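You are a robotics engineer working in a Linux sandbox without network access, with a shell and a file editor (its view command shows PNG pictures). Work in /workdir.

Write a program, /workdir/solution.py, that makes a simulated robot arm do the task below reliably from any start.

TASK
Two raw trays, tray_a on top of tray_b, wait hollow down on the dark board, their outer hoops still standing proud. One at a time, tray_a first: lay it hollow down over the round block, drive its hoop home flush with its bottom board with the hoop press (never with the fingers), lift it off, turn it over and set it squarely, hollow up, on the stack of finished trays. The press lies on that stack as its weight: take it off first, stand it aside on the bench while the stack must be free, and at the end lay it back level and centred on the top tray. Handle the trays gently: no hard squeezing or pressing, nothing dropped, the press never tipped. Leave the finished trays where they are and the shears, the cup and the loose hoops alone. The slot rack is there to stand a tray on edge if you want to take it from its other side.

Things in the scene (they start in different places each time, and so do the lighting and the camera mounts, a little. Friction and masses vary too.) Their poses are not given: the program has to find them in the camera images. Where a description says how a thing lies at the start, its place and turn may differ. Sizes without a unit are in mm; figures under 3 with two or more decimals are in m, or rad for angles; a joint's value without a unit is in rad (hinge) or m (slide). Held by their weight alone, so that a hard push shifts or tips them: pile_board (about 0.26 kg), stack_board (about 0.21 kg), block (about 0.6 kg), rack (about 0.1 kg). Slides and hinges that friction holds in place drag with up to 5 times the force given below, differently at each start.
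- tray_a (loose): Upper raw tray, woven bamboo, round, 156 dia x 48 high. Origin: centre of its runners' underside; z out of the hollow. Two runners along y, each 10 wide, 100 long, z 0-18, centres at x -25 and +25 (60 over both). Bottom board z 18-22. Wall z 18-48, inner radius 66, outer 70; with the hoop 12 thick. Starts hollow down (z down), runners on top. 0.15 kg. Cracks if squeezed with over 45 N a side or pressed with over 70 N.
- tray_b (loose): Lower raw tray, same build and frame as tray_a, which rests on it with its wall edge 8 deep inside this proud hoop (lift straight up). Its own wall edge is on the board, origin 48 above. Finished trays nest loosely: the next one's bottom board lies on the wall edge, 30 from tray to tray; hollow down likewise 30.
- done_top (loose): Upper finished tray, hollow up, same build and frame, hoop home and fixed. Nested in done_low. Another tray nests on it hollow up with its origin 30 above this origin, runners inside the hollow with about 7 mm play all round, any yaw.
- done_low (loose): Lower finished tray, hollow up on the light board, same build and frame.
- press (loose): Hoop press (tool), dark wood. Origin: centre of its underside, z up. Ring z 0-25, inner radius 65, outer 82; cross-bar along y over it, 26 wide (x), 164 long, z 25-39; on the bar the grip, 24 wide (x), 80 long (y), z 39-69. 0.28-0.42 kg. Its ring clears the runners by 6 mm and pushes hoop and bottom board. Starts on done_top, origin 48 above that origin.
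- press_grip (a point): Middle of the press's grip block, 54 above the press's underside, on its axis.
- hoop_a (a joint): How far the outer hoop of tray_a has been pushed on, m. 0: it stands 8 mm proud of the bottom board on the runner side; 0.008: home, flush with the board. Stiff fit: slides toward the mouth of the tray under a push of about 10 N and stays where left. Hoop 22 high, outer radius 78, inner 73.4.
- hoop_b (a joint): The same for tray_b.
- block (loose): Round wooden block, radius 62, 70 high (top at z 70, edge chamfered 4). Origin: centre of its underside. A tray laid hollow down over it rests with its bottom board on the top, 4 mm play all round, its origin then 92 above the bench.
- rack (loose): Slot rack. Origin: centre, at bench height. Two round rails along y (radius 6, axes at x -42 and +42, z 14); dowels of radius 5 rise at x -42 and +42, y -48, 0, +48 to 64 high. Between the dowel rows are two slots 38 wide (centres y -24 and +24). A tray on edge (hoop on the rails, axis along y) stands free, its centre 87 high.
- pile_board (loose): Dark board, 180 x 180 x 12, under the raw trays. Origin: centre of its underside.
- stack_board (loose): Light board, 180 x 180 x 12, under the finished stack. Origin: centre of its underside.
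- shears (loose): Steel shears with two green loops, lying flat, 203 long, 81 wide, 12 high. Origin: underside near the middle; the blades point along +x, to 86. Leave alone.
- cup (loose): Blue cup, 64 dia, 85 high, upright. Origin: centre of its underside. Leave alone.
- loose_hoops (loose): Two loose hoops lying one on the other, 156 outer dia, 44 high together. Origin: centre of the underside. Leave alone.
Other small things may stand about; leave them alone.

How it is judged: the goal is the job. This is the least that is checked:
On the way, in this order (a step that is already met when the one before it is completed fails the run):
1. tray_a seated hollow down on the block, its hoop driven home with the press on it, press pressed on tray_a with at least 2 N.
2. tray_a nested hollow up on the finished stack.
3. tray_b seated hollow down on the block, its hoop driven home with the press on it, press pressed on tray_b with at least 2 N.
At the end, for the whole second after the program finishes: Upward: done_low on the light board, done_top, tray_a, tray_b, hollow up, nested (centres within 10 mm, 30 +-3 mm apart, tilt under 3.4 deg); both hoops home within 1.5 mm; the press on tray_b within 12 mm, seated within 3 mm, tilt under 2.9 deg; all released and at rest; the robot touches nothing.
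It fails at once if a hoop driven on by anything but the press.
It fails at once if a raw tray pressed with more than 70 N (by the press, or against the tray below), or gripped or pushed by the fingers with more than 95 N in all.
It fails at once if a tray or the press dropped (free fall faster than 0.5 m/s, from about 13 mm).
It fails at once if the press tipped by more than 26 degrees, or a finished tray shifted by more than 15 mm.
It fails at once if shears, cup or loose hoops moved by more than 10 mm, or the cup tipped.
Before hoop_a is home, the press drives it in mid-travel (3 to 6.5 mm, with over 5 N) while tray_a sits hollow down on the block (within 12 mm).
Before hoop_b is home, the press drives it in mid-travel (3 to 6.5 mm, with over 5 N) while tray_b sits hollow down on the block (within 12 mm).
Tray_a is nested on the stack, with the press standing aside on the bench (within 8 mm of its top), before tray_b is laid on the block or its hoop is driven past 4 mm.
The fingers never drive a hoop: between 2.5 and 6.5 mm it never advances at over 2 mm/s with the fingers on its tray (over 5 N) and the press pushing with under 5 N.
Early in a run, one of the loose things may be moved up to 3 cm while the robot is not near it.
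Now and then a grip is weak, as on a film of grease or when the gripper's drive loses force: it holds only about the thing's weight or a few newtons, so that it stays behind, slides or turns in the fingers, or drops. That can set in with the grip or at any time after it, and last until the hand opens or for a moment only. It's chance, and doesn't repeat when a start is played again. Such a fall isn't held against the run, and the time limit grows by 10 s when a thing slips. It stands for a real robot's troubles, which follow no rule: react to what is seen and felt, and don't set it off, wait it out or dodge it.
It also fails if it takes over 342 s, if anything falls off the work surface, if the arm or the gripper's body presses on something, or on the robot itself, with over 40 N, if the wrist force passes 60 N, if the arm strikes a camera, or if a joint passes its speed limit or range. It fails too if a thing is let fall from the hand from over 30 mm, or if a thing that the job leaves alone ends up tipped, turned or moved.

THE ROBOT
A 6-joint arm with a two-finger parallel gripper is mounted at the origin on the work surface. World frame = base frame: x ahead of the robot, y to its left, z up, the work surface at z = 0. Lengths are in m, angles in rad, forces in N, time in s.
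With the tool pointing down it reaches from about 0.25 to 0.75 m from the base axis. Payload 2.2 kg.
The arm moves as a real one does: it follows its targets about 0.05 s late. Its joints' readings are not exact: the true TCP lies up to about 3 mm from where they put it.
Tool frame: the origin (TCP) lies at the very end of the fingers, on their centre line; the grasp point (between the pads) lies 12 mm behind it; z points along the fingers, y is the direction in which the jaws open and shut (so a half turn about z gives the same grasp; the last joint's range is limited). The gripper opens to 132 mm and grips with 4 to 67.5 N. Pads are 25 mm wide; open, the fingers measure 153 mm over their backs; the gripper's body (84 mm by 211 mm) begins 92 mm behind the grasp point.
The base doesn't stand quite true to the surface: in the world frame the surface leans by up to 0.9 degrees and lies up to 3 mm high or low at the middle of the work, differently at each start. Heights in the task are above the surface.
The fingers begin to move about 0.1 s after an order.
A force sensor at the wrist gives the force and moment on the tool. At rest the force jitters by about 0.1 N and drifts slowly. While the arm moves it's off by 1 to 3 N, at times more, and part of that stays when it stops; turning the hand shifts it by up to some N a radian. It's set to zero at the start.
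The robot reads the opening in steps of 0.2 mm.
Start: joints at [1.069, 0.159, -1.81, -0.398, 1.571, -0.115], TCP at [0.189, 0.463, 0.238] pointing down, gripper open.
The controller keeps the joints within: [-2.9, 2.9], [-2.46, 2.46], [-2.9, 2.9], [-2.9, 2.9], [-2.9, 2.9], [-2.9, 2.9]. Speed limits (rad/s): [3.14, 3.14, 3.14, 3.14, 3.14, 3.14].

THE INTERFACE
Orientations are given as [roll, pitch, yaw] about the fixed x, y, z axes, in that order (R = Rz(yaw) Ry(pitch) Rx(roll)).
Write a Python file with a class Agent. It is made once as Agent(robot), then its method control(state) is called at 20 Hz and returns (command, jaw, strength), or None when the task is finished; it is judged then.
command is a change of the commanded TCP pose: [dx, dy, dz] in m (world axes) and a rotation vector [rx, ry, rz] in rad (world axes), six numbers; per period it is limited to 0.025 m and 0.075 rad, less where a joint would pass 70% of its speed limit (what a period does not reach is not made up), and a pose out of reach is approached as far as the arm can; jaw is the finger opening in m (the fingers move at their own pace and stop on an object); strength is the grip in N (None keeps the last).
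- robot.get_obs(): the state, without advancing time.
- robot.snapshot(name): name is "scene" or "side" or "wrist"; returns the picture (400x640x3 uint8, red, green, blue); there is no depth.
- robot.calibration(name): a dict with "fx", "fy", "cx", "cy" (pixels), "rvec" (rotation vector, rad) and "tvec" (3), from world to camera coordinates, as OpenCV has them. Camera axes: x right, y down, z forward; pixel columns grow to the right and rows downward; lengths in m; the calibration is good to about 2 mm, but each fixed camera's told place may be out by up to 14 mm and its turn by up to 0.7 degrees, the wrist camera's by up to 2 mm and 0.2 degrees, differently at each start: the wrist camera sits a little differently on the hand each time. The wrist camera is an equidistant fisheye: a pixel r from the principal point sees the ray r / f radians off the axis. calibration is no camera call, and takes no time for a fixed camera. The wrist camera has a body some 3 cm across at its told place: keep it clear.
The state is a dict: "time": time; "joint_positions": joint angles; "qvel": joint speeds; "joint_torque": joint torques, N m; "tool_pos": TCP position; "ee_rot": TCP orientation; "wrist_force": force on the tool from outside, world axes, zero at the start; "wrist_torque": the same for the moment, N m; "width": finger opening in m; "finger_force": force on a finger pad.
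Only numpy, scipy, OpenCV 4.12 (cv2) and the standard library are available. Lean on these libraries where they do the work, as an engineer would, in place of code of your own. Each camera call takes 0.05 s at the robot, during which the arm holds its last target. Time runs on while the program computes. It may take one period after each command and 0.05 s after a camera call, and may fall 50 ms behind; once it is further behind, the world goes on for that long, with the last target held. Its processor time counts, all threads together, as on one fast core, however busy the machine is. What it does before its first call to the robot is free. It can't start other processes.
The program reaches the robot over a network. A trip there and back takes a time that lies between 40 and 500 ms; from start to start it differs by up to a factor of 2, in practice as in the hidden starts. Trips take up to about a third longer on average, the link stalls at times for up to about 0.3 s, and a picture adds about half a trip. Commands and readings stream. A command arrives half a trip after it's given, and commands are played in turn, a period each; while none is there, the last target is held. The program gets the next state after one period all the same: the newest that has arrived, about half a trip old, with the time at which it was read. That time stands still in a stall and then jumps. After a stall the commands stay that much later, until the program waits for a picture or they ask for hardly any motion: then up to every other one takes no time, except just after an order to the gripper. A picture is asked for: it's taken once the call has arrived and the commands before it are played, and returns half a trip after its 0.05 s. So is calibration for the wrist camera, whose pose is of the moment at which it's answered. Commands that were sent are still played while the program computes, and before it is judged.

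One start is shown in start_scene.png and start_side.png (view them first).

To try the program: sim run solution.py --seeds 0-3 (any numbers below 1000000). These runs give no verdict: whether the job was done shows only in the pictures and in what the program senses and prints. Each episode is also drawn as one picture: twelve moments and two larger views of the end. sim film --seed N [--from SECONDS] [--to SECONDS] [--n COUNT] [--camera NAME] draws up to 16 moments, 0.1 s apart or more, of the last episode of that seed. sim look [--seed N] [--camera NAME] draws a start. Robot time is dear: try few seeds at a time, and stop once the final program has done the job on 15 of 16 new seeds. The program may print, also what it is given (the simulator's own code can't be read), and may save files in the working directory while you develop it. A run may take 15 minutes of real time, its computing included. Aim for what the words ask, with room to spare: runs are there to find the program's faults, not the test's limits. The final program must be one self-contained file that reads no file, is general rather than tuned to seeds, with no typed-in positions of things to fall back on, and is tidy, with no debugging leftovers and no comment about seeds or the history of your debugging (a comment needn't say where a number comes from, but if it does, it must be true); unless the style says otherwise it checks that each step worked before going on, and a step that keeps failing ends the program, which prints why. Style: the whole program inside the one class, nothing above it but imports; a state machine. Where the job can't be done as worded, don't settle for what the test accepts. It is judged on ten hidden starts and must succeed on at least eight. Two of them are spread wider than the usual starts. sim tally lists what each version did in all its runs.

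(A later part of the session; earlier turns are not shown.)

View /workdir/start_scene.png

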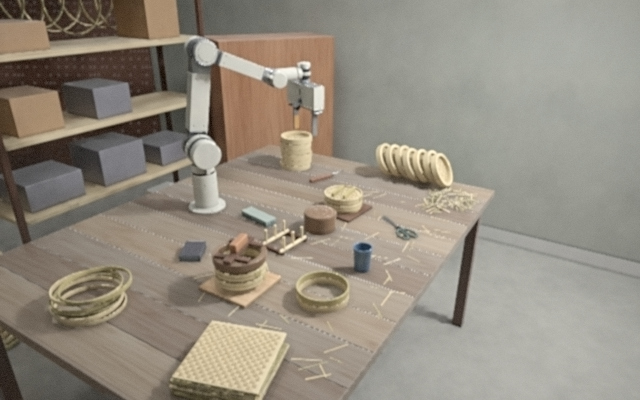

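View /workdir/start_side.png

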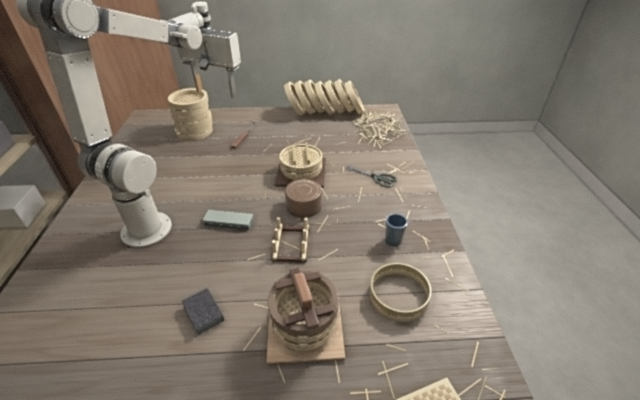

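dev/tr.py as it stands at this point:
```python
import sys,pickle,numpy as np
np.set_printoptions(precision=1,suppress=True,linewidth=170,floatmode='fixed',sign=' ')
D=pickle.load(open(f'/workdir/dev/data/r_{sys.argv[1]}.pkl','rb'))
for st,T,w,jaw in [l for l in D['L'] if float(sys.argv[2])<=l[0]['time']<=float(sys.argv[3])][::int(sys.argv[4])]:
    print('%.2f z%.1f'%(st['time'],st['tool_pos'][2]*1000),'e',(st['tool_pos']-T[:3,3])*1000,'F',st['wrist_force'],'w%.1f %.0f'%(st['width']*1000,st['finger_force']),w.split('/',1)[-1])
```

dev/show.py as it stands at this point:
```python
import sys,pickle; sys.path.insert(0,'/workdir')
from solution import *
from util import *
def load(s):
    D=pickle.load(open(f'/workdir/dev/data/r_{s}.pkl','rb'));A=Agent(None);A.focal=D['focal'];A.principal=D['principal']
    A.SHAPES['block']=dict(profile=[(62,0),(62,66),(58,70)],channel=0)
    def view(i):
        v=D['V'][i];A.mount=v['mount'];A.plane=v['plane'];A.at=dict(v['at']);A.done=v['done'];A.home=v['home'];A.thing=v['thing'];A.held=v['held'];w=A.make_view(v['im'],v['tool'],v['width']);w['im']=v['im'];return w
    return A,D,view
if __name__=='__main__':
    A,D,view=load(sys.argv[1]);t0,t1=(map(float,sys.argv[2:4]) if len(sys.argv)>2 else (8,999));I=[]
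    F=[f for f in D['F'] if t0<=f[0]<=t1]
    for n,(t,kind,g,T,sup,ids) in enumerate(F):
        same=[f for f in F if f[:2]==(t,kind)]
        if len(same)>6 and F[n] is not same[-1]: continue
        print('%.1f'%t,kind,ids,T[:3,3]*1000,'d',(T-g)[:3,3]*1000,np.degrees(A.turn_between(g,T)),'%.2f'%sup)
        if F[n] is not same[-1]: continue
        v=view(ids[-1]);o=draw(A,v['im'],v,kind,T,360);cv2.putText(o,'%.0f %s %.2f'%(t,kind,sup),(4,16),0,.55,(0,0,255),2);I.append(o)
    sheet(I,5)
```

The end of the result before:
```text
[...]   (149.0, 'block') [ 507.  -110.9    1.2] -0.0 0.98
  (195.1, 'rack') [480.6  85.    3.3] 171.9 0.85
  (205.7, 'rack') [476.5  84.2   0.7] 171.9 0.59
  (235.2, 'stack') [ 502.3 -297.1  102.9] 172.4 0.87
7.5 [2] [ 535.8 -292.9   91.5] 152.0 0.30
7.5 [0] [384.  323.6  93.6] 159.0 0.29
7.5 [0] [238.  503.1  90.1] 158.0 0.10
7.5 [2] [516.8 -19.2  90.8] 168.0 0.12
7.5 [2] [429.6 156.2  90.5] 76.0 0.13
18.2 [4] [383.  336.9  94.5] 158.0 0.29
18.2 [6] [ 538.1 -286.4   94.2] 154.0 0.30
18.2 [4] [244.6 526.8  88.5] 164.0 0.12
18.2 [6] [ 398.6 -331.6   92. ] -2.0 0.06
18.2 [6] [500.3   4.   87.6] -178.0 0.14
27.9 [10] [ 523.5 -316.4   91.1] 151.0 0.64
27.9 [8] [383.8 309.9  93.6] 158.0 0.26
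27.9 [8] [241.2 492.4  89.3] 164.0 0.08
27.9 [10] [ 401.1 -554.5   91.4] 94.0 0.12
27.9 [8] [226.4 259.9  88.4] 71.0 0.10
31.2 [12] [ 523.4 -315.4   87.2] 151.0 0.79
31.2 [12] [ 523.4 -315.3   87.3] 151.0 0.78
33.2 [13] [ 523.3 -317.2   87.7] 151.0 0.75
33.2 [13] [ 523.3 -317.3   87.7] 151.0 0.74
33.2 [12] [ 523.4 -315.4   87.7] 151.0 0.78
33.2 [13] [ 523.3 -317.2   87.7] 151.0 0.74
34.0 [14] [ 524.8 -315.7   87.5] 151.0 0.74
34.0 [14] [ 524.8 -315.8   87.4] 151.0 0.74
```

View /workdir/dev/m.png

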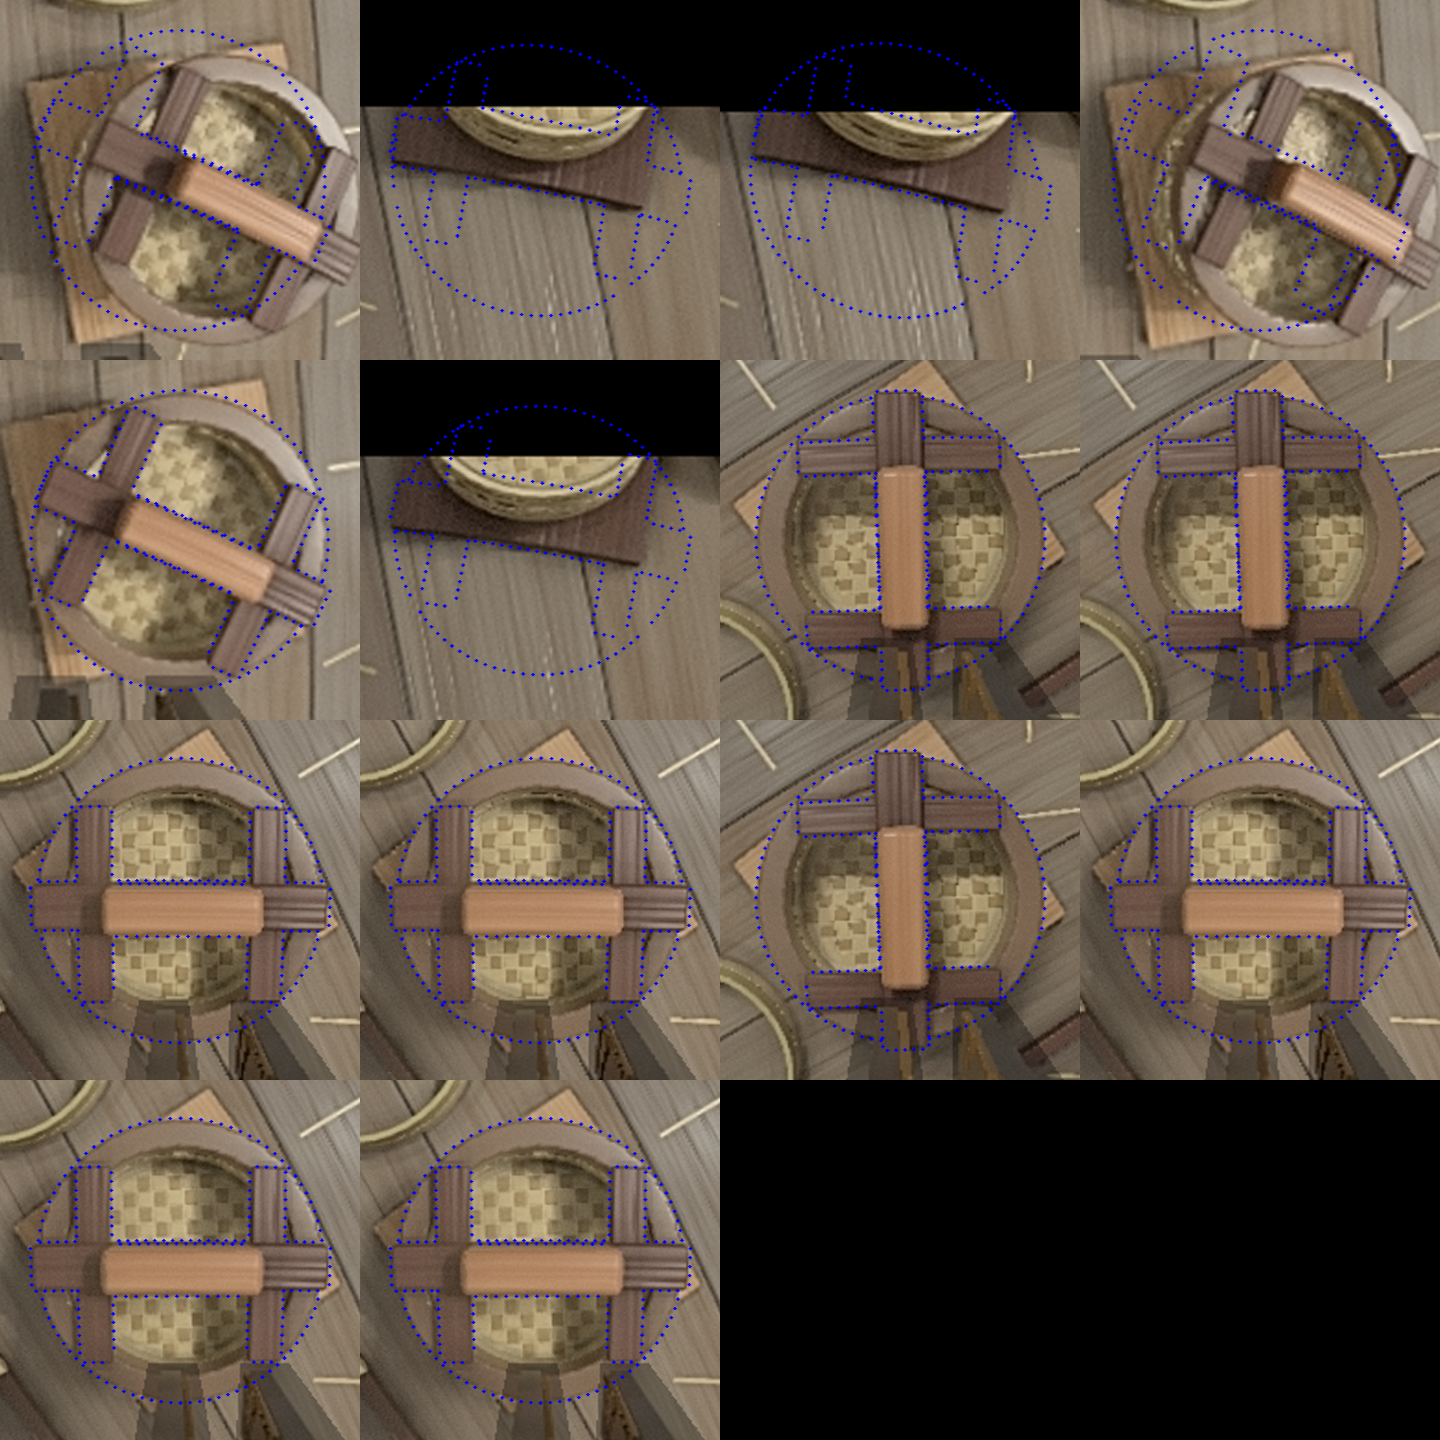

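```bash
cd /workdir; sim film --seed 26 --from 215 --to 223 --n 12 --camera side; cd dev; python3 tr.py 26 216 222 4
```

```bash
cd /workdir/dev; cat > t10.py <<'E'
from show import *
import glob,time
for f in sorted(glob.glob('data/r_*.pkl')):
    s=f[7:-4];A,D,view=load(s)
    for o in ((0,4,8) if s=='19' else (0,)):
        V=[view(i+o) for i in range(4)];out=[]
        for name,h in (("rack",0),("block",0),("pile",.09),("press",.09)):
            t=time.process_time();T,sup=A.search(name,V,h,*A.REACH);t=time.process_time()-t
            ref=D['V'][15 if s=='19' else 6]['at'][name]
            out.append('%s %4.0fmm %.2f %.2fs'%(name,np.linalg.norm((T-ref)[:2,3])*1000,sup,t))
        print(s,o,*out,sep=' | ')
E
OMP_NUM_THREADS=1 python3 t10.py
```

```text
picture: /workdir/pics/part_6_26.png
216.07 z172.4 e [ 0.4 -0.5  6.0] F [-0.6 -0.7 -1.5] w11.5 30 lower/move
216.27 z167.2 e [ 0.5  0.1  3.8] F [-0.2 -0.3 -1.8] w11.5 30 lower/move
216.47 z164.4 e [ 0.4  0.3  4.5] F [-0.2 -0.0 -1.4] w11.5 30 lower/move
216.66 z160.5 e [ 0.2  0.1  4.1] F [-0.2 -0.0 -1.6] w11.5 30 lower/move
216.87 z156.8 e [ 0.2  0.1  3.9] F [-0.4  0.0 -1.7] w11.5 30 lower/move
217.06 z153.4 e [ 0.2  0.1  4.0] F [-0.5  0.0 -1.7] w11.5 30 lower/move
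217.27 z149.6 e [ 0.1  0.1  3.8] F [ 0.0 -0.2 -1.5] w11.5 30 lower/move
217.47 z146.1 e [ 0.1  0.1  1.6] F [ 0.0 -0.4 -1.5] w11.5 30 lower/feel/settle/wait
217.78 z144.2 e [ 0.0  0.0  0.0] F [-0.2 -0.2 -1.4] w11.5 30 lower/feel/advance
217.99 z144.2 e [ 0.1  0.1  0.8] F [ 0.0 -0.2 -1.5] w11.5 30 lower/feel/advance
218.18 z144.0 e [ 0.2  0.2  1.2] F [-0.2 -0.2 -1.1] w11.5 30 lower/feel/advance
218.39 z142.6 e [ 0.1  0.1  0.6] F [ 0.0 -0.1 -1.5] w11.5 30 lower/feel/advance
218.59 z142.0 e [ 0.2  0.1  0.7] F [-0.2 -0.1 -1.2] w11.5 30 lower/feel/advance
218.78 z141.4 e [ 0.2  0.2  0.8] F [ 0.0 -0.1 -0.7] w11.5 30 lower/feel/advance
218.99 z140.7 e [ 0.2  0.2  0.8] F [-0.3  0.0 -0.4] w11.5 30 lower/feel/advance
219.19 z140.1 e [ 0.2  0.2  0.9] F [-0.2  0.1  0.2] w11.5 30 lower/feel/advance
219.38 z139.4 e [ 0.2  0.2  0.9] F [-0.2  0.3  0.5] w11.5 30 lower/feel/advance
219.59 z138.6 e [ 0.2  0.2 -0.6] F [ 0.1  0.6  1.1] w11.5 30 release/wait
219.79 z138.6 e [ 0.2  0.2 -0.6] F [ 0.2  0.1  0.4] w22.9 0 release/wait
219.98 z138.6 e [ 0.3 -0.6 -1.4] F [ 0.2 -0.2 -0.2] w33.7 0 release/move
220.19 z138.5 e [ 0.2 -2.8 -3.5] F [ 0.5 -0.3  0.2] w34.1 0 release/move
220.39 z141.7 e [ 0.1 -1.5 -1.2] F [ 0.2  0.0  0.0] w34.1 0 release/move
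220.58 z142.8 e [ 0.7 -4.1 -4.5] F [-0.1 -0.1 -0.1] w34.1 0 release/move
220.79 z145.9 e [  1.4 -12.5 -13.3] F [ 0.4 -0.7 -0.7] w34.1 0 release/move
220.99 z158.1 e [ 1.3 -7.3 -7.8] F [ 0.0  0.1  0.0] w34.1 0 release/move
221.18 z165.9 e [ 0.6 -0.1 -7.3] F [ 0.3  0.1  0.8] w34.1 0 look_down/travel/move
221.39 z167.9 e [ -0.8  -0.7 -30.5] F [-0.1 -0.3 -1.0] w34.1 0 look_down/travel/move
221.59 z194.3 e [-2.0 -1.3 -6.5] F [ 0.5 -0.2  2.2] w34.1 0 look_down/travel/move
221.78 z198.1 e [-15.6  -8.3 -15.0] F [-0.6  0.5 -0.9] w34.1 0 look_down/travel/move
221.99 z208.6 e [-23.4 -10.3 -20.9] F [-0.0 -0.1  0.6] w34.1 0 look_down/travel/move
```

```text
0 | 0 | rack    1mm 0.79 0.13s | block    1mm 1.11 0.08s | pile    1mm 0.86 0.11s | press    1mm 0.80 0.12s
1 | 0 | rack    0mm 0.69 0.12s | block    0mm 1.04 0.08s | pile    0mm 0.77 0.10s | press    5mm 0.52 0.12s
13 | 0 | rack    0mm 0.80 0.11s | block    0mm 0.88 0.07s | pile    0mm 0.76 0.10s | press    6mm 0.72 0.11s
14 | 0 | rack    0mm 0.73 0.11s | block    0mm 0.93 0.08s | pile    0mm 0.86 0.10s | press    5mm 0.65 0.11s
15 | 0 | rack    0mm 0.75 0.11s | block    0mm 0.77 0.07s | pile    0mm 0.79 0.10s | press    1mm 0.67 0.11s
19 | 0 | rack    1mm 0.80 0.11s | block    4mm 0.86 0.08s | pile    1mm 0.76 0.10s | press   25mm 0.30 0.13s
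19 | 4 | rack    1mm 0.80 0.11s | block    3mm 0.88 0.08s | pile    1mm 0.80 0.10s | press  668mm 0.29 0.11s
19 | 8 | rack    0mm 0.80 0.11s | block    0mm 0.83 0.08s | pile    0mm 0.75 0.10s | press    1mm 0.64 0.11s
2 | 0 | rack    0mm 0.78 0.13s | block    0mm 0.94 0.08s | pile    0mm 0.88 0.10s | press    0mm 0.65 0.12s
24 | 0 | rack    0mm 0.78 0.11s | block    0mm 0.91 0.08s | pile    0mm 0.78 0.11s | press    1mm 0.77 0.12s
26 | 0 | rack    0mm 0.68 0.11s | block    0mm 0.91 0.08s | pile    0mm 0.81 0.10s | press    2mm 0.61 0.11s
28 | 0 | rack    0mm 0.69 0.11s | block    0mm 1.04 0.08s | pile    0mm 0.82 0.10s | press    1mm 0.82 0.11s
3 | 0 | rack    0mm 0.76 0.11s | block    0mm 0.98 0.08s | pile    0mm 0.81 0.10s | press    2mm 0.83 0.11s
4 | 0 | rack    0mm 0.75 0.11s | block    0mm 0.90 0.08s | pile    0mm 0.86 0.10s | press    1mm 0.72 0.11s
5 | 0 | rack    0mm 0.80 0.11s | block    0mm 0.87 0.07s | pile    0mm 0.67 0.10s | press    5mm 0.77 0.11s
6 | 0 | rack    0mm 0.72 0.11s | block    0mm 0.96 0.08s | pile    0mm 0.82 0.10s | press    2mm 0.68 0.11s
7 | 0 | rack    0mm 0.78 0.11s | block    0mm 0.72 0.08s | pile    0mm 0.76 0.10s | press    2mm 0.70 0.11s
8 | 0 | rack    0mm 0.74 0.11s | block    0mm 0.80 0.08s | pile    0mm 0.73 0.10s | press    1mm 0.73 0.11s
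```

View /workdir/pics/part_6_26.png

View /workdir/pics/film_28_26.png

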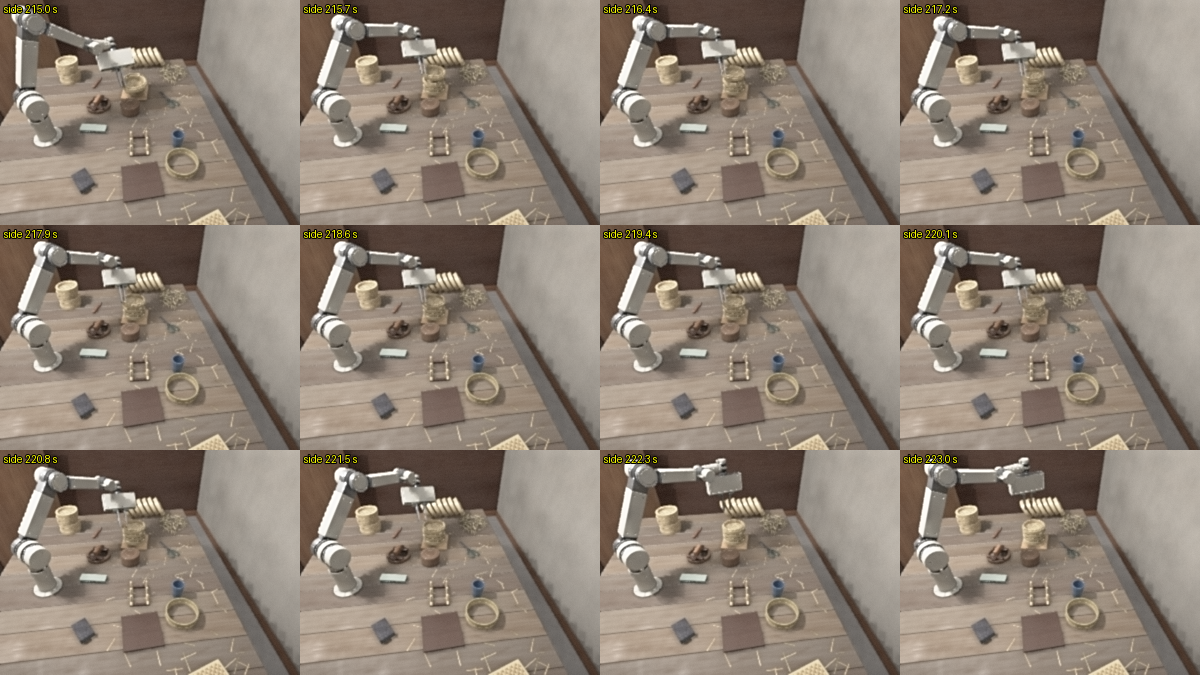

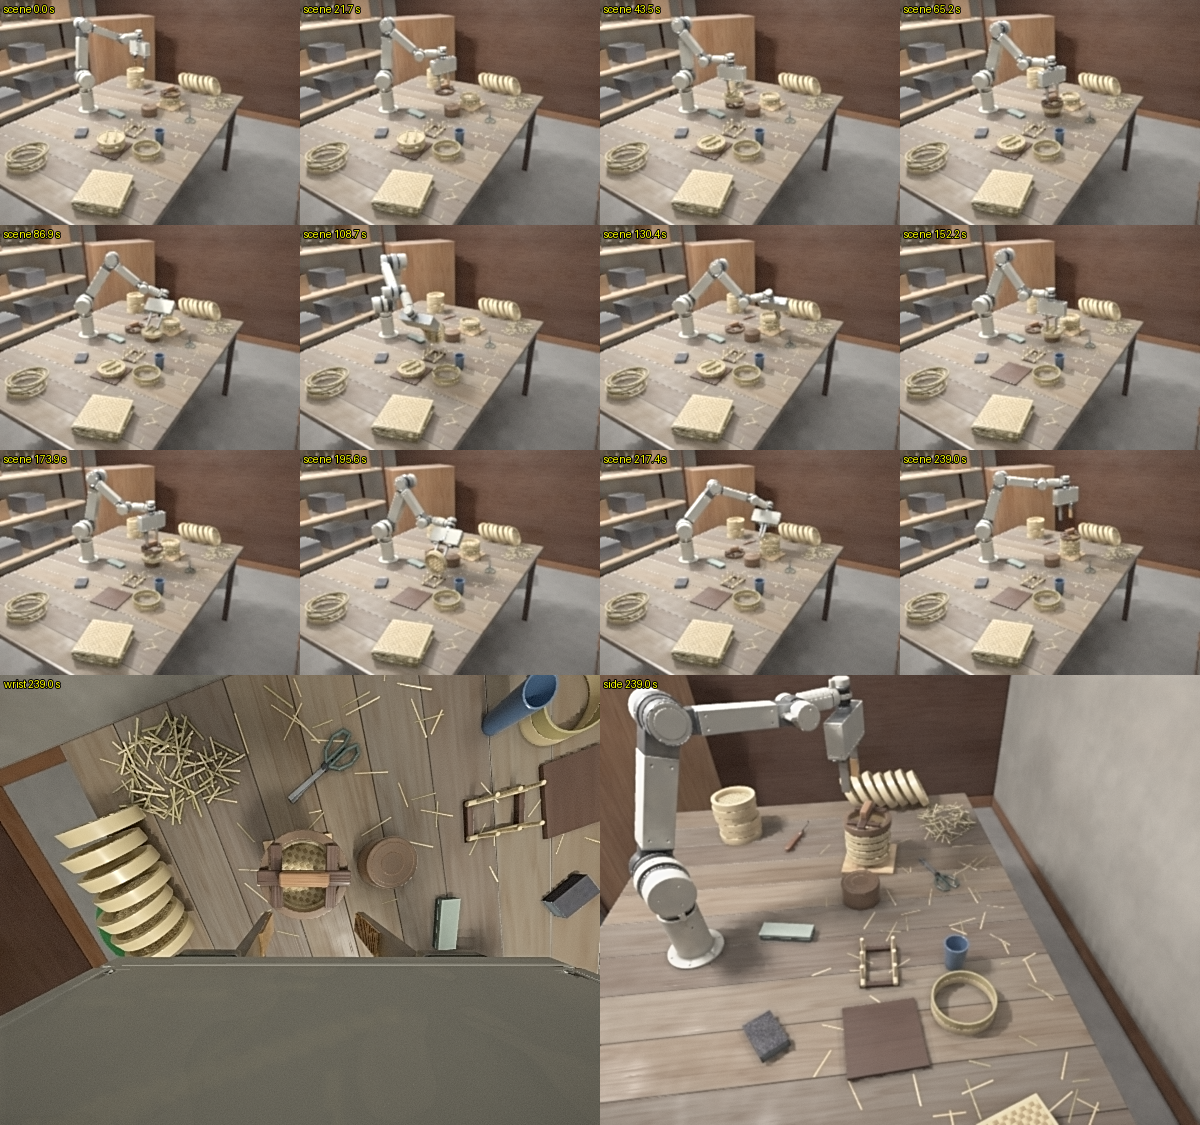

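```bash
cd /workdir; sim film --seed 26 --from 0 --to 238 --n 2 --camera side; sim film --seed 26 --from 0 --to 238 --n 16 --camera side; python3 -c "
import cv2,glob,os
for f in sorted(glob.glob('pics/part_*_26.png'),key=os.path.getmtime): print(f,cv2.imread(f).shape)"
cd dev; cat > t11.py <<'E'
from show import *
A,D,view=load(26)
def top(ids,h=0.012):
    V=[view(i) for i in ids]
    for v in V: v['maps']=v['im'].astype('f4')
    return A.plan_view(V,(.15,-.6),(.85,.6),h,.001)[1][::-1,::-1,::-1].astype('u1')
n=len(D['V'])
late=[i for i in range(n) if D['V'][i]['t']>181 and D['V'][i]['held'] is None]
cv2.imwrite('m.png',np.vstack([top(range(4)),top(late)]))
E
python3 t11.py
```

View /workdir/dev/m.png

```text
picture: /workdir/pics/part_7_26.png
picture: /workdir/pics/part_8_26.png
pics/part_6_26.png (675, 1200, 3)
pics/part_7_26.png (450, 1200, 3)
pics/part_8_26.png (900, 1200, 3)
```

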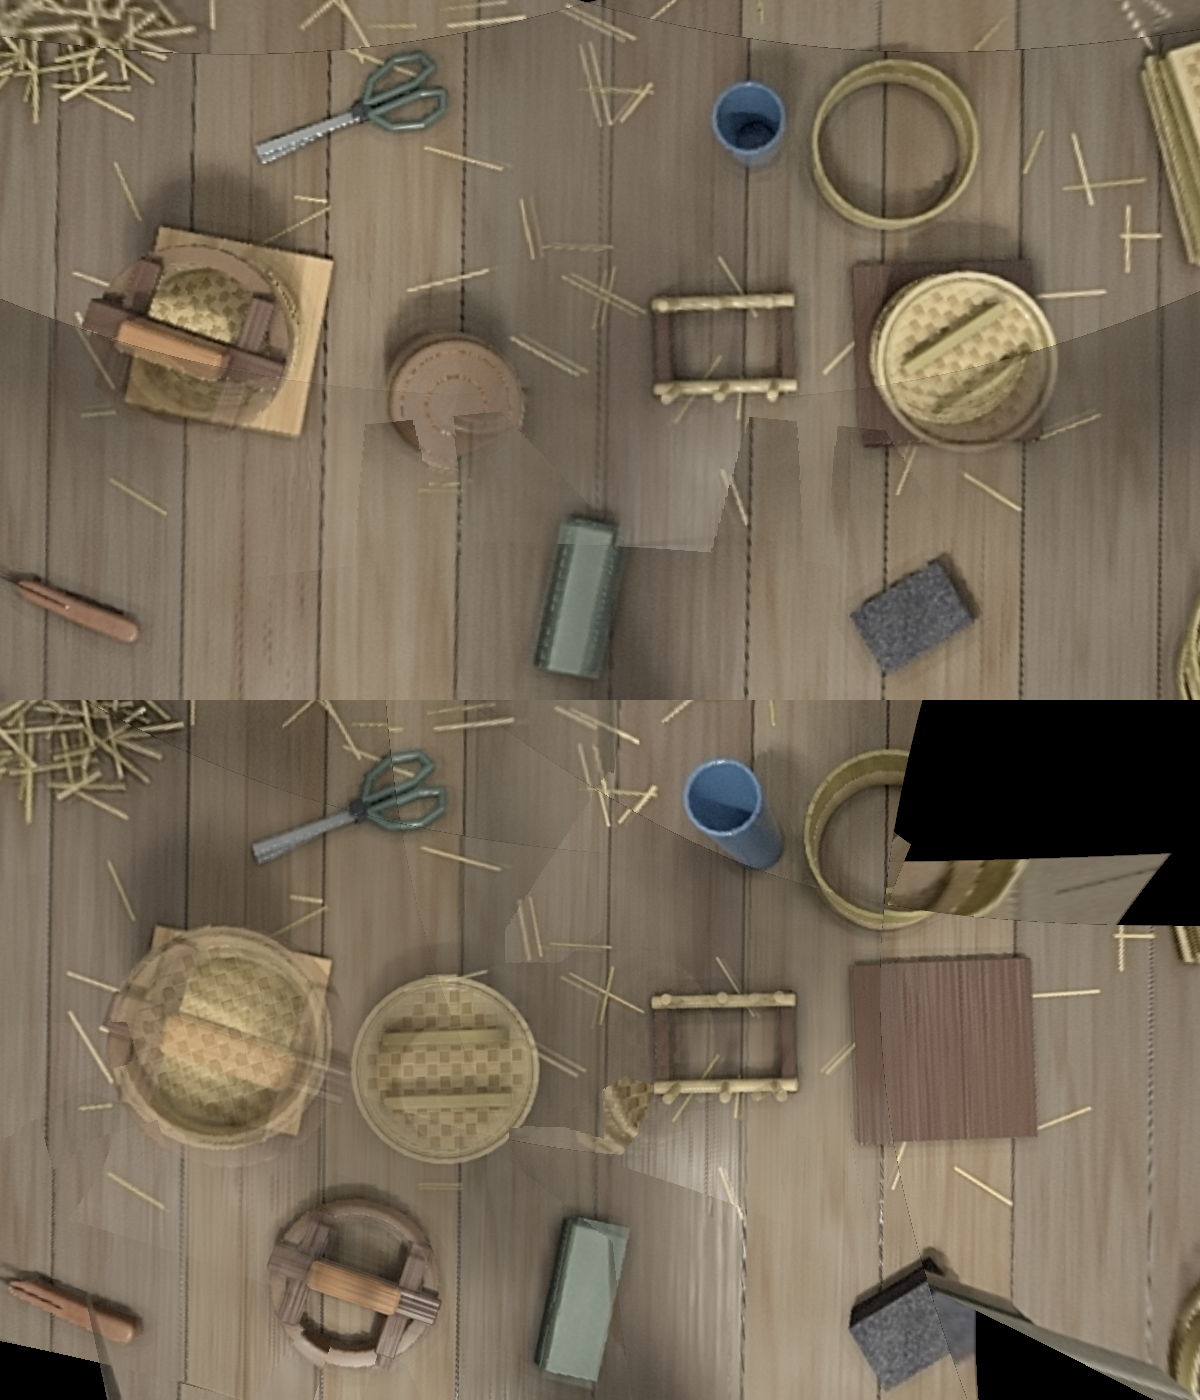

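```bash
cd /workdir; python3 -c "
import cv2,numpy as np
a=cv2.imread('pics/part_7_26.png');l,r=a[:,:600],a[:,600:]
d=(128+2*(r.astype(int)-l)).clip(0,255).astype('u1')
cv2.imwrite('dev/m.png',cv2.resize(d[100:,100:480],None,fx=3,fy=3,interpolation=cv2.INTER_CUBIC))"
```

View /workdir/dev/m.png

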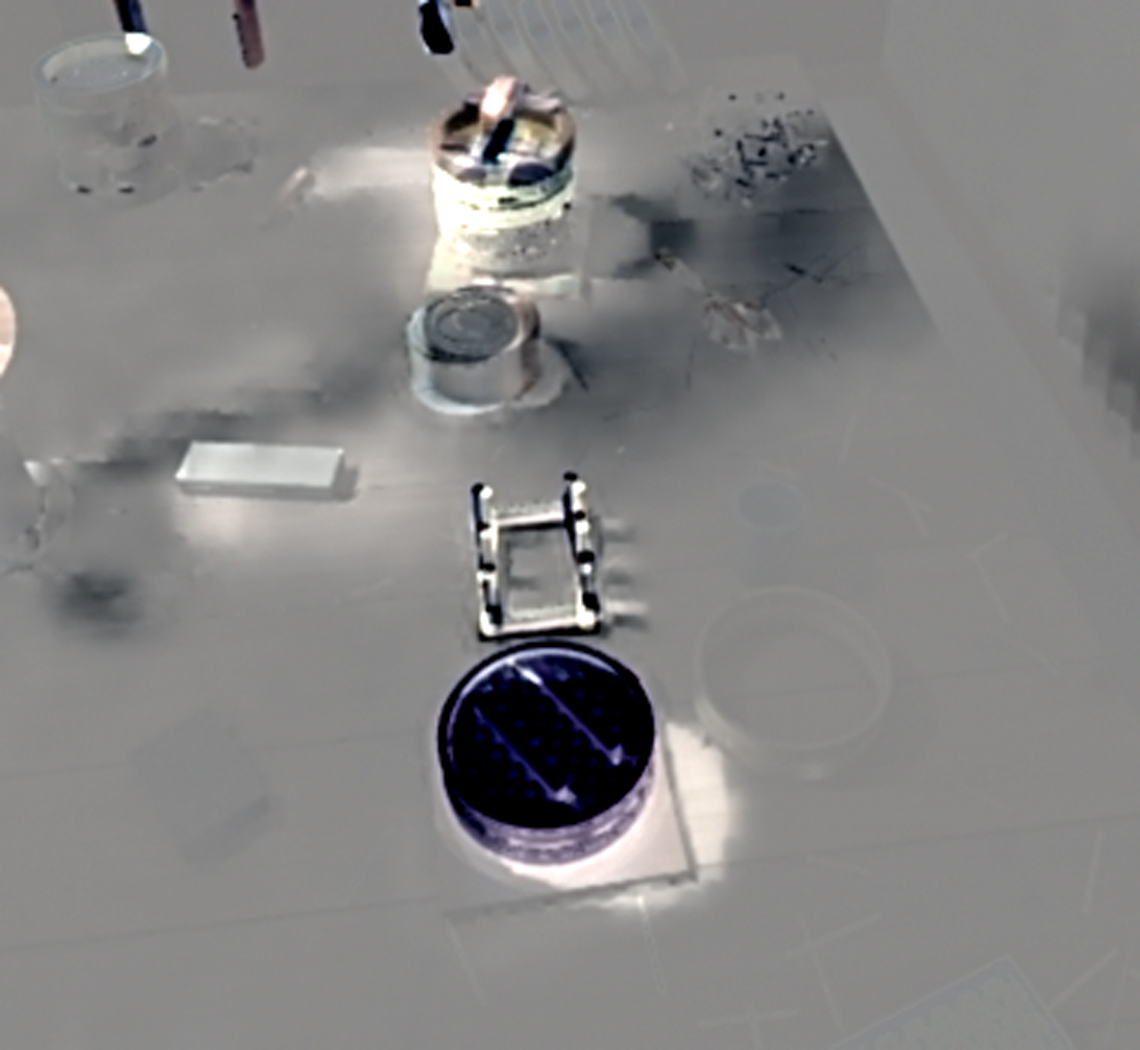

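```bash
cd /workdir; sim film --seed 26 --from 207 --to 213 --n 16 --camera wrist; cd dev; python3 tr.py 26 194 214 4; python3 show.py 26 190 216
```

View /workdir/pics/part_9_26.png

View /workdir/dev/m.png

```text
picture: /workdir/pics/part_9_26.png
194.00 z195.9 e [-0.5 -0.6 15.2] F [ 0.4 -0.0 -1.3] w59.6 28 lower/move
194.22 z186.2 e [-0.8 -1.2 27.2] F [-0.1  0.1 -0.8] w59.6 28 lower/move
194.41 z164.3 e [-0.8 -0.7 15.2] F [-0.3 -0.5 -2.4] w59.6 28 lower/move
194.62 z148.9 e [-0.5 -0.0  0.8] F [-0.1  0.3 -2.1] w59.6 28 lower/move
194.82 z148.3 e [ 0.3  0.1  3.3] F [-0.0 -0.2 -1.4] w59.6 28 lower/move
195.02 z145.4 e [ 0.2  0.1  3.7] F [ 0.0 -0.3 -2.0] w59.6 28 lower/move
195.22 z141.9 e [ 0.2  0.1  3.5] F [ 0.1  0.0 -1.5] w59.6 28 lower/move
195.42 z138.7 e [ 0.1  0.1  3.5] F [ 0.0  0.2 -1.2] w59.6 28 lower/move
195.62 z135.5 e [ 0.2  0.1  3.6] F [ 0.1 -0.1 -1.4] w59.6 28 lower/move
195.81 z132.3 e [ 0.2  0.1  3.7] F [ 0.4 -0.1 -1.6] w59.6 28 lower/move
196.02 z128.9 e [ 0.2  0.1  3.6] F [ 0.3 -0.1 -1.7] w59.6 28 lower/move
196.22 z125.6 e [ 0.2  0.1  3.6] F [ 0.0 -0.3 -1.5] w59.6 28 lower/move
196.42 z122.4 e [ 0.2  0.1  3.6] F [-0.2  0.0 -1.5] w59.6 28 lower/move
196.62 z119.1 e [ 0.2  0.1  3.6] F [-0.1 -0.1 -1.2] w59.6 28 lower/move
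196.82 z115.9 e [ 0.2  0.1  3.6] F [-0.1 -0.1 -1.2] w59.6 28 lower/move
197.00 z112.9 e [ 0.2  0.1  3.9] F [ 0.0 -0.0 -1.2] w59.6 28 lower/move
197.22 z109.3 e [ 0.2  0.1  3.6] F [-0.1 -0.1 -1.5] w59.6 28 lower/move
197.41 z106.2 e [ 0.2  0.1  3.7] F [-0.1 -0.2 -1.1] w59.6 28 lower/move
197.61 z102.9 e [ 0.2  0.1  3.2] F [-0.1  0.1 -1.3] w59.6 28 lower/move
197.82 z99.7 e [ 0.1  0.1  0.1] F [ 0.2 -0.2 -1.5] w59.6 28 lower/feel/settle/wait
198.13 z99.3 e [ 0.1  0.1  0.4] F [ 0.0  0.1 -1.5] w59.6 28 lower/feel/advance
198.34 z99.6 e [ 0.4  0.1  1.2] F [ 0.2  0.1 -1.0] w59.6 28 lower/feel/advance
198.54 z98.5 e [ 0.4  0.1  0.9] F [ 0.2 -0.1 -1.4] w59.6 28 lower/feel/advance
198.74 z97.5 e [-0.0  0.1  0.6] F [-0.0  0.0 -1.4] w59.6 28 lower/feel/advance
198.94 z97.0 e [ 0.1  0.1  0.7] F [ 0.3  0.0 -1.3] w59.6 28 lower/feel/advance
199.12 z96.5 e [ 0.3  0.1  0.9] F [ 0.3  0.2 -1.3] w59.6 28 lower/feel/advance
199.34 z95.8 e [ 0.3  0.1  0.8] F [-0.1 -0.2 -1.5] w59.6 28 lower/feel/advance
199.53 z95.0 e [ 0.0  0.1  0.6] F [-0.2 -0.0 -1.3] w59.6 28 lower/feel/advance
199.74 z94.4 e [ 0.2  0.1  0.7] F [-0.2  0.3 -1.5] w59.6 28 lower/feel/advance
199.94 z93.8 e [ 0.3  0.1  0.8] F [ 0.2 -0.0 -1.2] w59.6 28 lower/feel/advance
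200.14 z93.4 e [ 0.5  0.1  1.0] F [-0.6  0.4  0.8] w59.6 28 lower/feel/advance
200.34 z93.1 e [ 0.6  0.1 -0.2] F [-1.3  0.9  4.2] w59.6 28 release/wait
200.54 z93.0 e [ 0.5  0.1 -0.3] F [ 0.3 -0.3  0.5] w70.0 0 release/wait
200.74 z92.8 e [ 0.3 -0.7 -1.3] F [ 0.0  0.1 -0.0] w76.0 0 release/move
200.93 z92.1 e [-0.4 -2.8 -3.9] F [-0.1  0.1 -0.1] w76.0 0 release/move
201.14 z93.1 e [-2.1 -1.5 -3.8] F [-0.4 -0.4 -0.1] w76.0 0 release/move
201.34 z95.7 e [-1.2 -4.3 -5.4] F [-0.1 -0.1 -0.2] w76.0 0 release/move
201.53 z98.4 e [ -0.5 -13.4 -14.2] F [ 0.4 -0.8 -0.5] w76.0 0 release/move
201.73 z110.3 e [-0.0 -8.4 -8.7] F [-0.2 -0.3 -0.0] w76.0 0 release/move
201.94 z119.4 e [ 0.4 -0.2 -2.6] F [ 0.1  0.5 -0.0] w76.0 0 take_by_rim/travel/move
202.14 z120.0 e [ -0.6   0.3 -39.1] F [-0.9 -0.0 -0.9] w74.0 0 take_by_rim/travel/move
202.34 z149.8 e [ -1.4   0.1 -46.4] F [-1.1  0.5 -0.0] w36.4 0 take_by_rim/travel/move
202.53 z194.0 e [ 1.0  0.7 -4.9] F [ 0.6 -0.1  2.4] w34.1 0 take_by_rim/travel/move
202.73 z200.0 e [-0.1  3.7 -0.0] F [ 0.0  0.3 -0.3] w34.1 0 take_by_rim/travel/move
202.94 z201.3 e [-1.5 11.6 -1.4] F [-0.7  0.9  0.0] w34.1 0 take_by_rim/travel/move
203.13 z205.1 e [-0.3 13.6 -0.3] F [ 0.4  0.2 -0.6] w34.1 0 take_by_rim/travel/move
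203.32 z208.0 e [ 0.1 13.8 -0.2] F [ 0.0  0.0  0.2] w34.1 0 take_by_rim/travel/move
203.53 z210.8 e [ 0.2 13.5 -0.2] F [-0.2  0.2  0.4] w34.1 0 take_by_rim/travel/move
203.74 z213.6 e [ 0.4 13.2 -0.2] F [ 0.0 -0.5 -0.2] w34.1 0 take_by_rim/travel/move
203.93 z216.1 e [ 0.5 13.5 -0.4] F [-0.8  0.1 -0.3] w34.1 0 take_by_rim/travel/move
204.13 z218.7 e [ 0.6 13.4 -0.5] F [ 0.1  0.1  0.1] w34.1 0 take_by_rim/travel/move
204.32 z219.0 e [ 0.4 13.7 -3.1] F [ 0.0 -0.2 -0.9] w34.1 0 take_by_rim/travel/move
204.53 z221.8 e [ 1.2 13.0 -3.0] F [-1.0  0.3 -0.0] w34.1 0 take_by_rim/travel/move
204.73 z224.5 e [ 1.3 12.9 -3.0] F [-0.5 -0.7 -0.1] w34.1 0 take_by_rim/travel/move
204.93 z227.3 e [ 1.4 12.7 -3.0] F [-0.6  0.4 -0.2] w34.1 0 take_by_rim/travel/move
205.12 z230.0 e [ 1.4 12.7 -3.0] F [ 0.3  0.9 -0.4] w34.1 0 take_by_rim/travel/move
205.33 z232.9 e [ 1.4  7.8 -1.2] F [-0.2 -0.4 -0.4] w34.1 0 take_by_rim/travel/move
205.53 z234.6 e [ 1.0  4.0  0.5] F [-0.0  0.7 -0.1] w34.1 0 take_by_rim/look/wait
205.97 z234.0 e [ 0.9  0.4  0.1] F [-0.1  0.2 -0.0] w34.1 0 take_by_rim/travel/move
206.16 z234.3 e [30.7 -4.2 16.1] F [ 0.2  0.3  0.2] w34.1 0 take_by_rim/travel/move
206.38 z221.1 e [46.8 -5.6 24.6] F [ 0.2 -0.2  1.8] w34.1 0 take_by_rim/travel/move
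206.57 z199.0 e [ 3.6 -1.6  4.8] F [-2.5 -0.6 -1.7] w34.1 0 take_by_rim/travel/move
206.77 z196.6 e [ 0.4 -1.5 14.8] F [-0.1  0.5  0.3] w34.1 0 take_by_rim/travel/move
206.97 z186.3 e [ 0.0 -1.2 32.6] F [ 0.1  0.6  0.9] w34.1 0 take_by_rim/travel/move
207.17 z159.1 e [-0.4 -0.9 34.7] F [ 0.0 -0.6 -0.1] w34.1 0 take_by_rim/travel/move
207.38 z128.0 e [-0.5 -0.7 21.0] F [-0.4 -1.0 -1.9] w34.1 0 take_by_rim/travel/move
207.57 z107.6 e [-0.9 -0.4  2.5] F [-0.1  0.3 -0.6] w34.1 0 take_by_rim/look/wait
207.77 z105.0 e [-0.3 -1.0 -0.1] F [-0.0  0.4  0.0] w34.1 0 take_by_rim/look/wait
208.20 z105.0 e [ 0.1 -0.6  0.7] F [-0.2  0.6  0.0] w34.1 0 take_by_rim/move
208.40 z104.7 e [ 0.5 -4.5  4.5] F [-0.0 -0.1  0.1] w34.1 0 take_by_rim/move
208.59 z101.2 e [ 0.3 -6.3  6.8] F [-0.6  0.4 -0.1] w34.1 0 take_by_rim/move
208.80 z95.0 e [ 0.1 -6.0  6.3] F [-0.1  0.4 -0.3] w34.1 0 take_by_rim/move
208.99 z89.4 e [ 0.1 -6.0  6.4] F [-0.1 -0.3 -0.4] w34.1 0 take_by_rim/move
209.19 z83.7 e [ 0.1 -3.8  4.0] F [-0.2  0.2 -0.3] w34.1 0 take_by_rim/move
209.40 z79.6 e [-0.0 -0.2  0.3] F [-0.3  0.3 -0.2] w34.1 0 take_by_rim/close
209.60 z79.2 e [ 0.2  0.2 -0.1] F [-0.2  0.2  0.1] w34.1 0 take_by_rim/close
209.80 z79.2 e [ 0.2  0.2 -0.1] F [-0.1  0.2  0.1] w26.4 0 take_by_rim/close/wait
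210.00 z79.1 e [ 0.1  0.3 -0.2] F [-0.9  1.9 -2.8] w11.9 27 take_by_rim/close/wait
210.33 z79.2 e [ 0.3  0.2 -0.2] F [ 0.0  0.5 -1.4] w11.5 31 take_by_rim/close/move
210.51 z79.2 e [ 0.3  0.2 -2.6] F [-0.1  0.3 -1.5] w11.5 31 take_by_rim/close/move
210.73 z79.1 e [-0.7  1.0 -5.1] F [ 0.2 -0.2 -1.5] w11.5 31 take_by_rim/close/move
210.93 z81.6 e [-1.7  1.9 -4.0] F [-0.3  0.2 -1.6] w11.5 31 carry/travel/move
211.13 z84.4 e [ -0.5   0.8 -12.5] F [ 0.2  0.4 -2.0] w11.5 31 carry/travel/move
211.32 z94.4 e [ -0.3   0.7 -21.7] F [ 0.0  0.6 -2.8] w11.5 30 carry/travel/move
211.41 z102.4 e [  0.0   0.4 -33.3] F [-0.7  0.1 -2.2] w11.5 31 carry/travel/move
211.72 z118.4 e [  0.3   0.1 -34.0] F [ 0.1 -0.5 -3.6] w11.5 30 carry/travel/move
211.93 z137.6 e [ -0.3   0.5 -20.0] F [ 0.0  0.6 -1.8] w11.5 31 carry/travel/move
212.13 z153.9 e [ 0.1 -2.3 -3.9] F [-0.3  0.1 -0.7] w11.5 31 carry/travel/move
212.32 z157.7 e [ -0.7 -25.0  -1.1] F [-0.3  0.2 -1.7] w11.5 31 carry/travel/move
212.53 z159.1 e [ -0.5 -59.5  -1.7] F [ 0.3 -2.1 -2.5] w11.5 31 carry/travel/move
212.71 z160.1 e [ -1.7 -72.2  -2.9] F [-1.0 -0.4 -1.0] w11.5 30 carry/travel/move
212.91 z162.9 e [ -2.0 -72.0  -2.4] F [-0.9  0.0 -1.6] w11.5 30 carry/travel/move
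213.13 z165.7 e [ -1.7 -67.6  -2.0] F [ 0.1 -0.0 -1.1] w11.5 30 carry/travel/move
213.33 z170.5 e [ -2.1 -68.0   0.4] F [-0.2 -0.8 -0.7] w11.5 30 carry/travel/move
213.53 z172.5 e [ -2.6 -67.6   0.3] F [ 0.3 -1.0 -0.6] w11.5 30 carry/travel/move
213.72 z174.7 e [ -1.9 -52.1   1.4] F [ 0.3 -0.6 -1.0] w11.5 30 carry/travel/move
213.93 z176.2 e [ -0.6 -15.7   2.8] F [-0.1  0.8 -1.7] w11.5 30 carry/look/wait
193.6 tray [37] [505.8 -69.4 193.6] d [ 0.2 -1.3  0.6] [ 1.1  1.3 -1.4] 0.87
193.6 tray [37] [504.7 -68.4 193.2] d [-0.9 -0.3  0.2] [0. 0. 0.] 0.84
193.6 rack [37] [ 508.2 -123.     3. ] d [-1.2 -0.9  1.5] [-0.   0.   1.8] 0.68
193.6 rack [37] [ 508.2 -123.     3.1] d [1.8 2.1 1.6] [-0.   0.   0.4] 0.65
206.0 tray [38] [505.5 -67.8  85.1] d [-1.6 -2.3 -4.3] [-1.3 -0.  -1.4] 0.71
206.0 tray [38] [505.5 -67.8  85.2] d [-1.5 -2.  -8.7] [-9.9 -0.1 -1.5] 0.71
206.0 tray [38] [505.4 -67.8  85. ] d [-1.6 -2.3 -4.5] [-1.7 -0.1 -1.5] 0.71
206.0 tray [38] [505.4 -67.8  85. ] d [-1.6 -1.9  0.1] [ 7.2  0.  -1.4] 0.71
206.0 tray [38] [505.3 -67.6  85. ] d [-1.7 -2.1 -4.3] [-1.1 -0.  -1.4] 0.69
208.1 tray [38, 39] [505.9 -67.8  85.5] d [ 0.4 -0.   0.4] [ 0.2  0.  -0. ] 0.67
214.6 tray [40] [512.7 221.  143.4] d [0.4 5.4 6.1] [-1.3 -5.4  4.8] 0.96
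```

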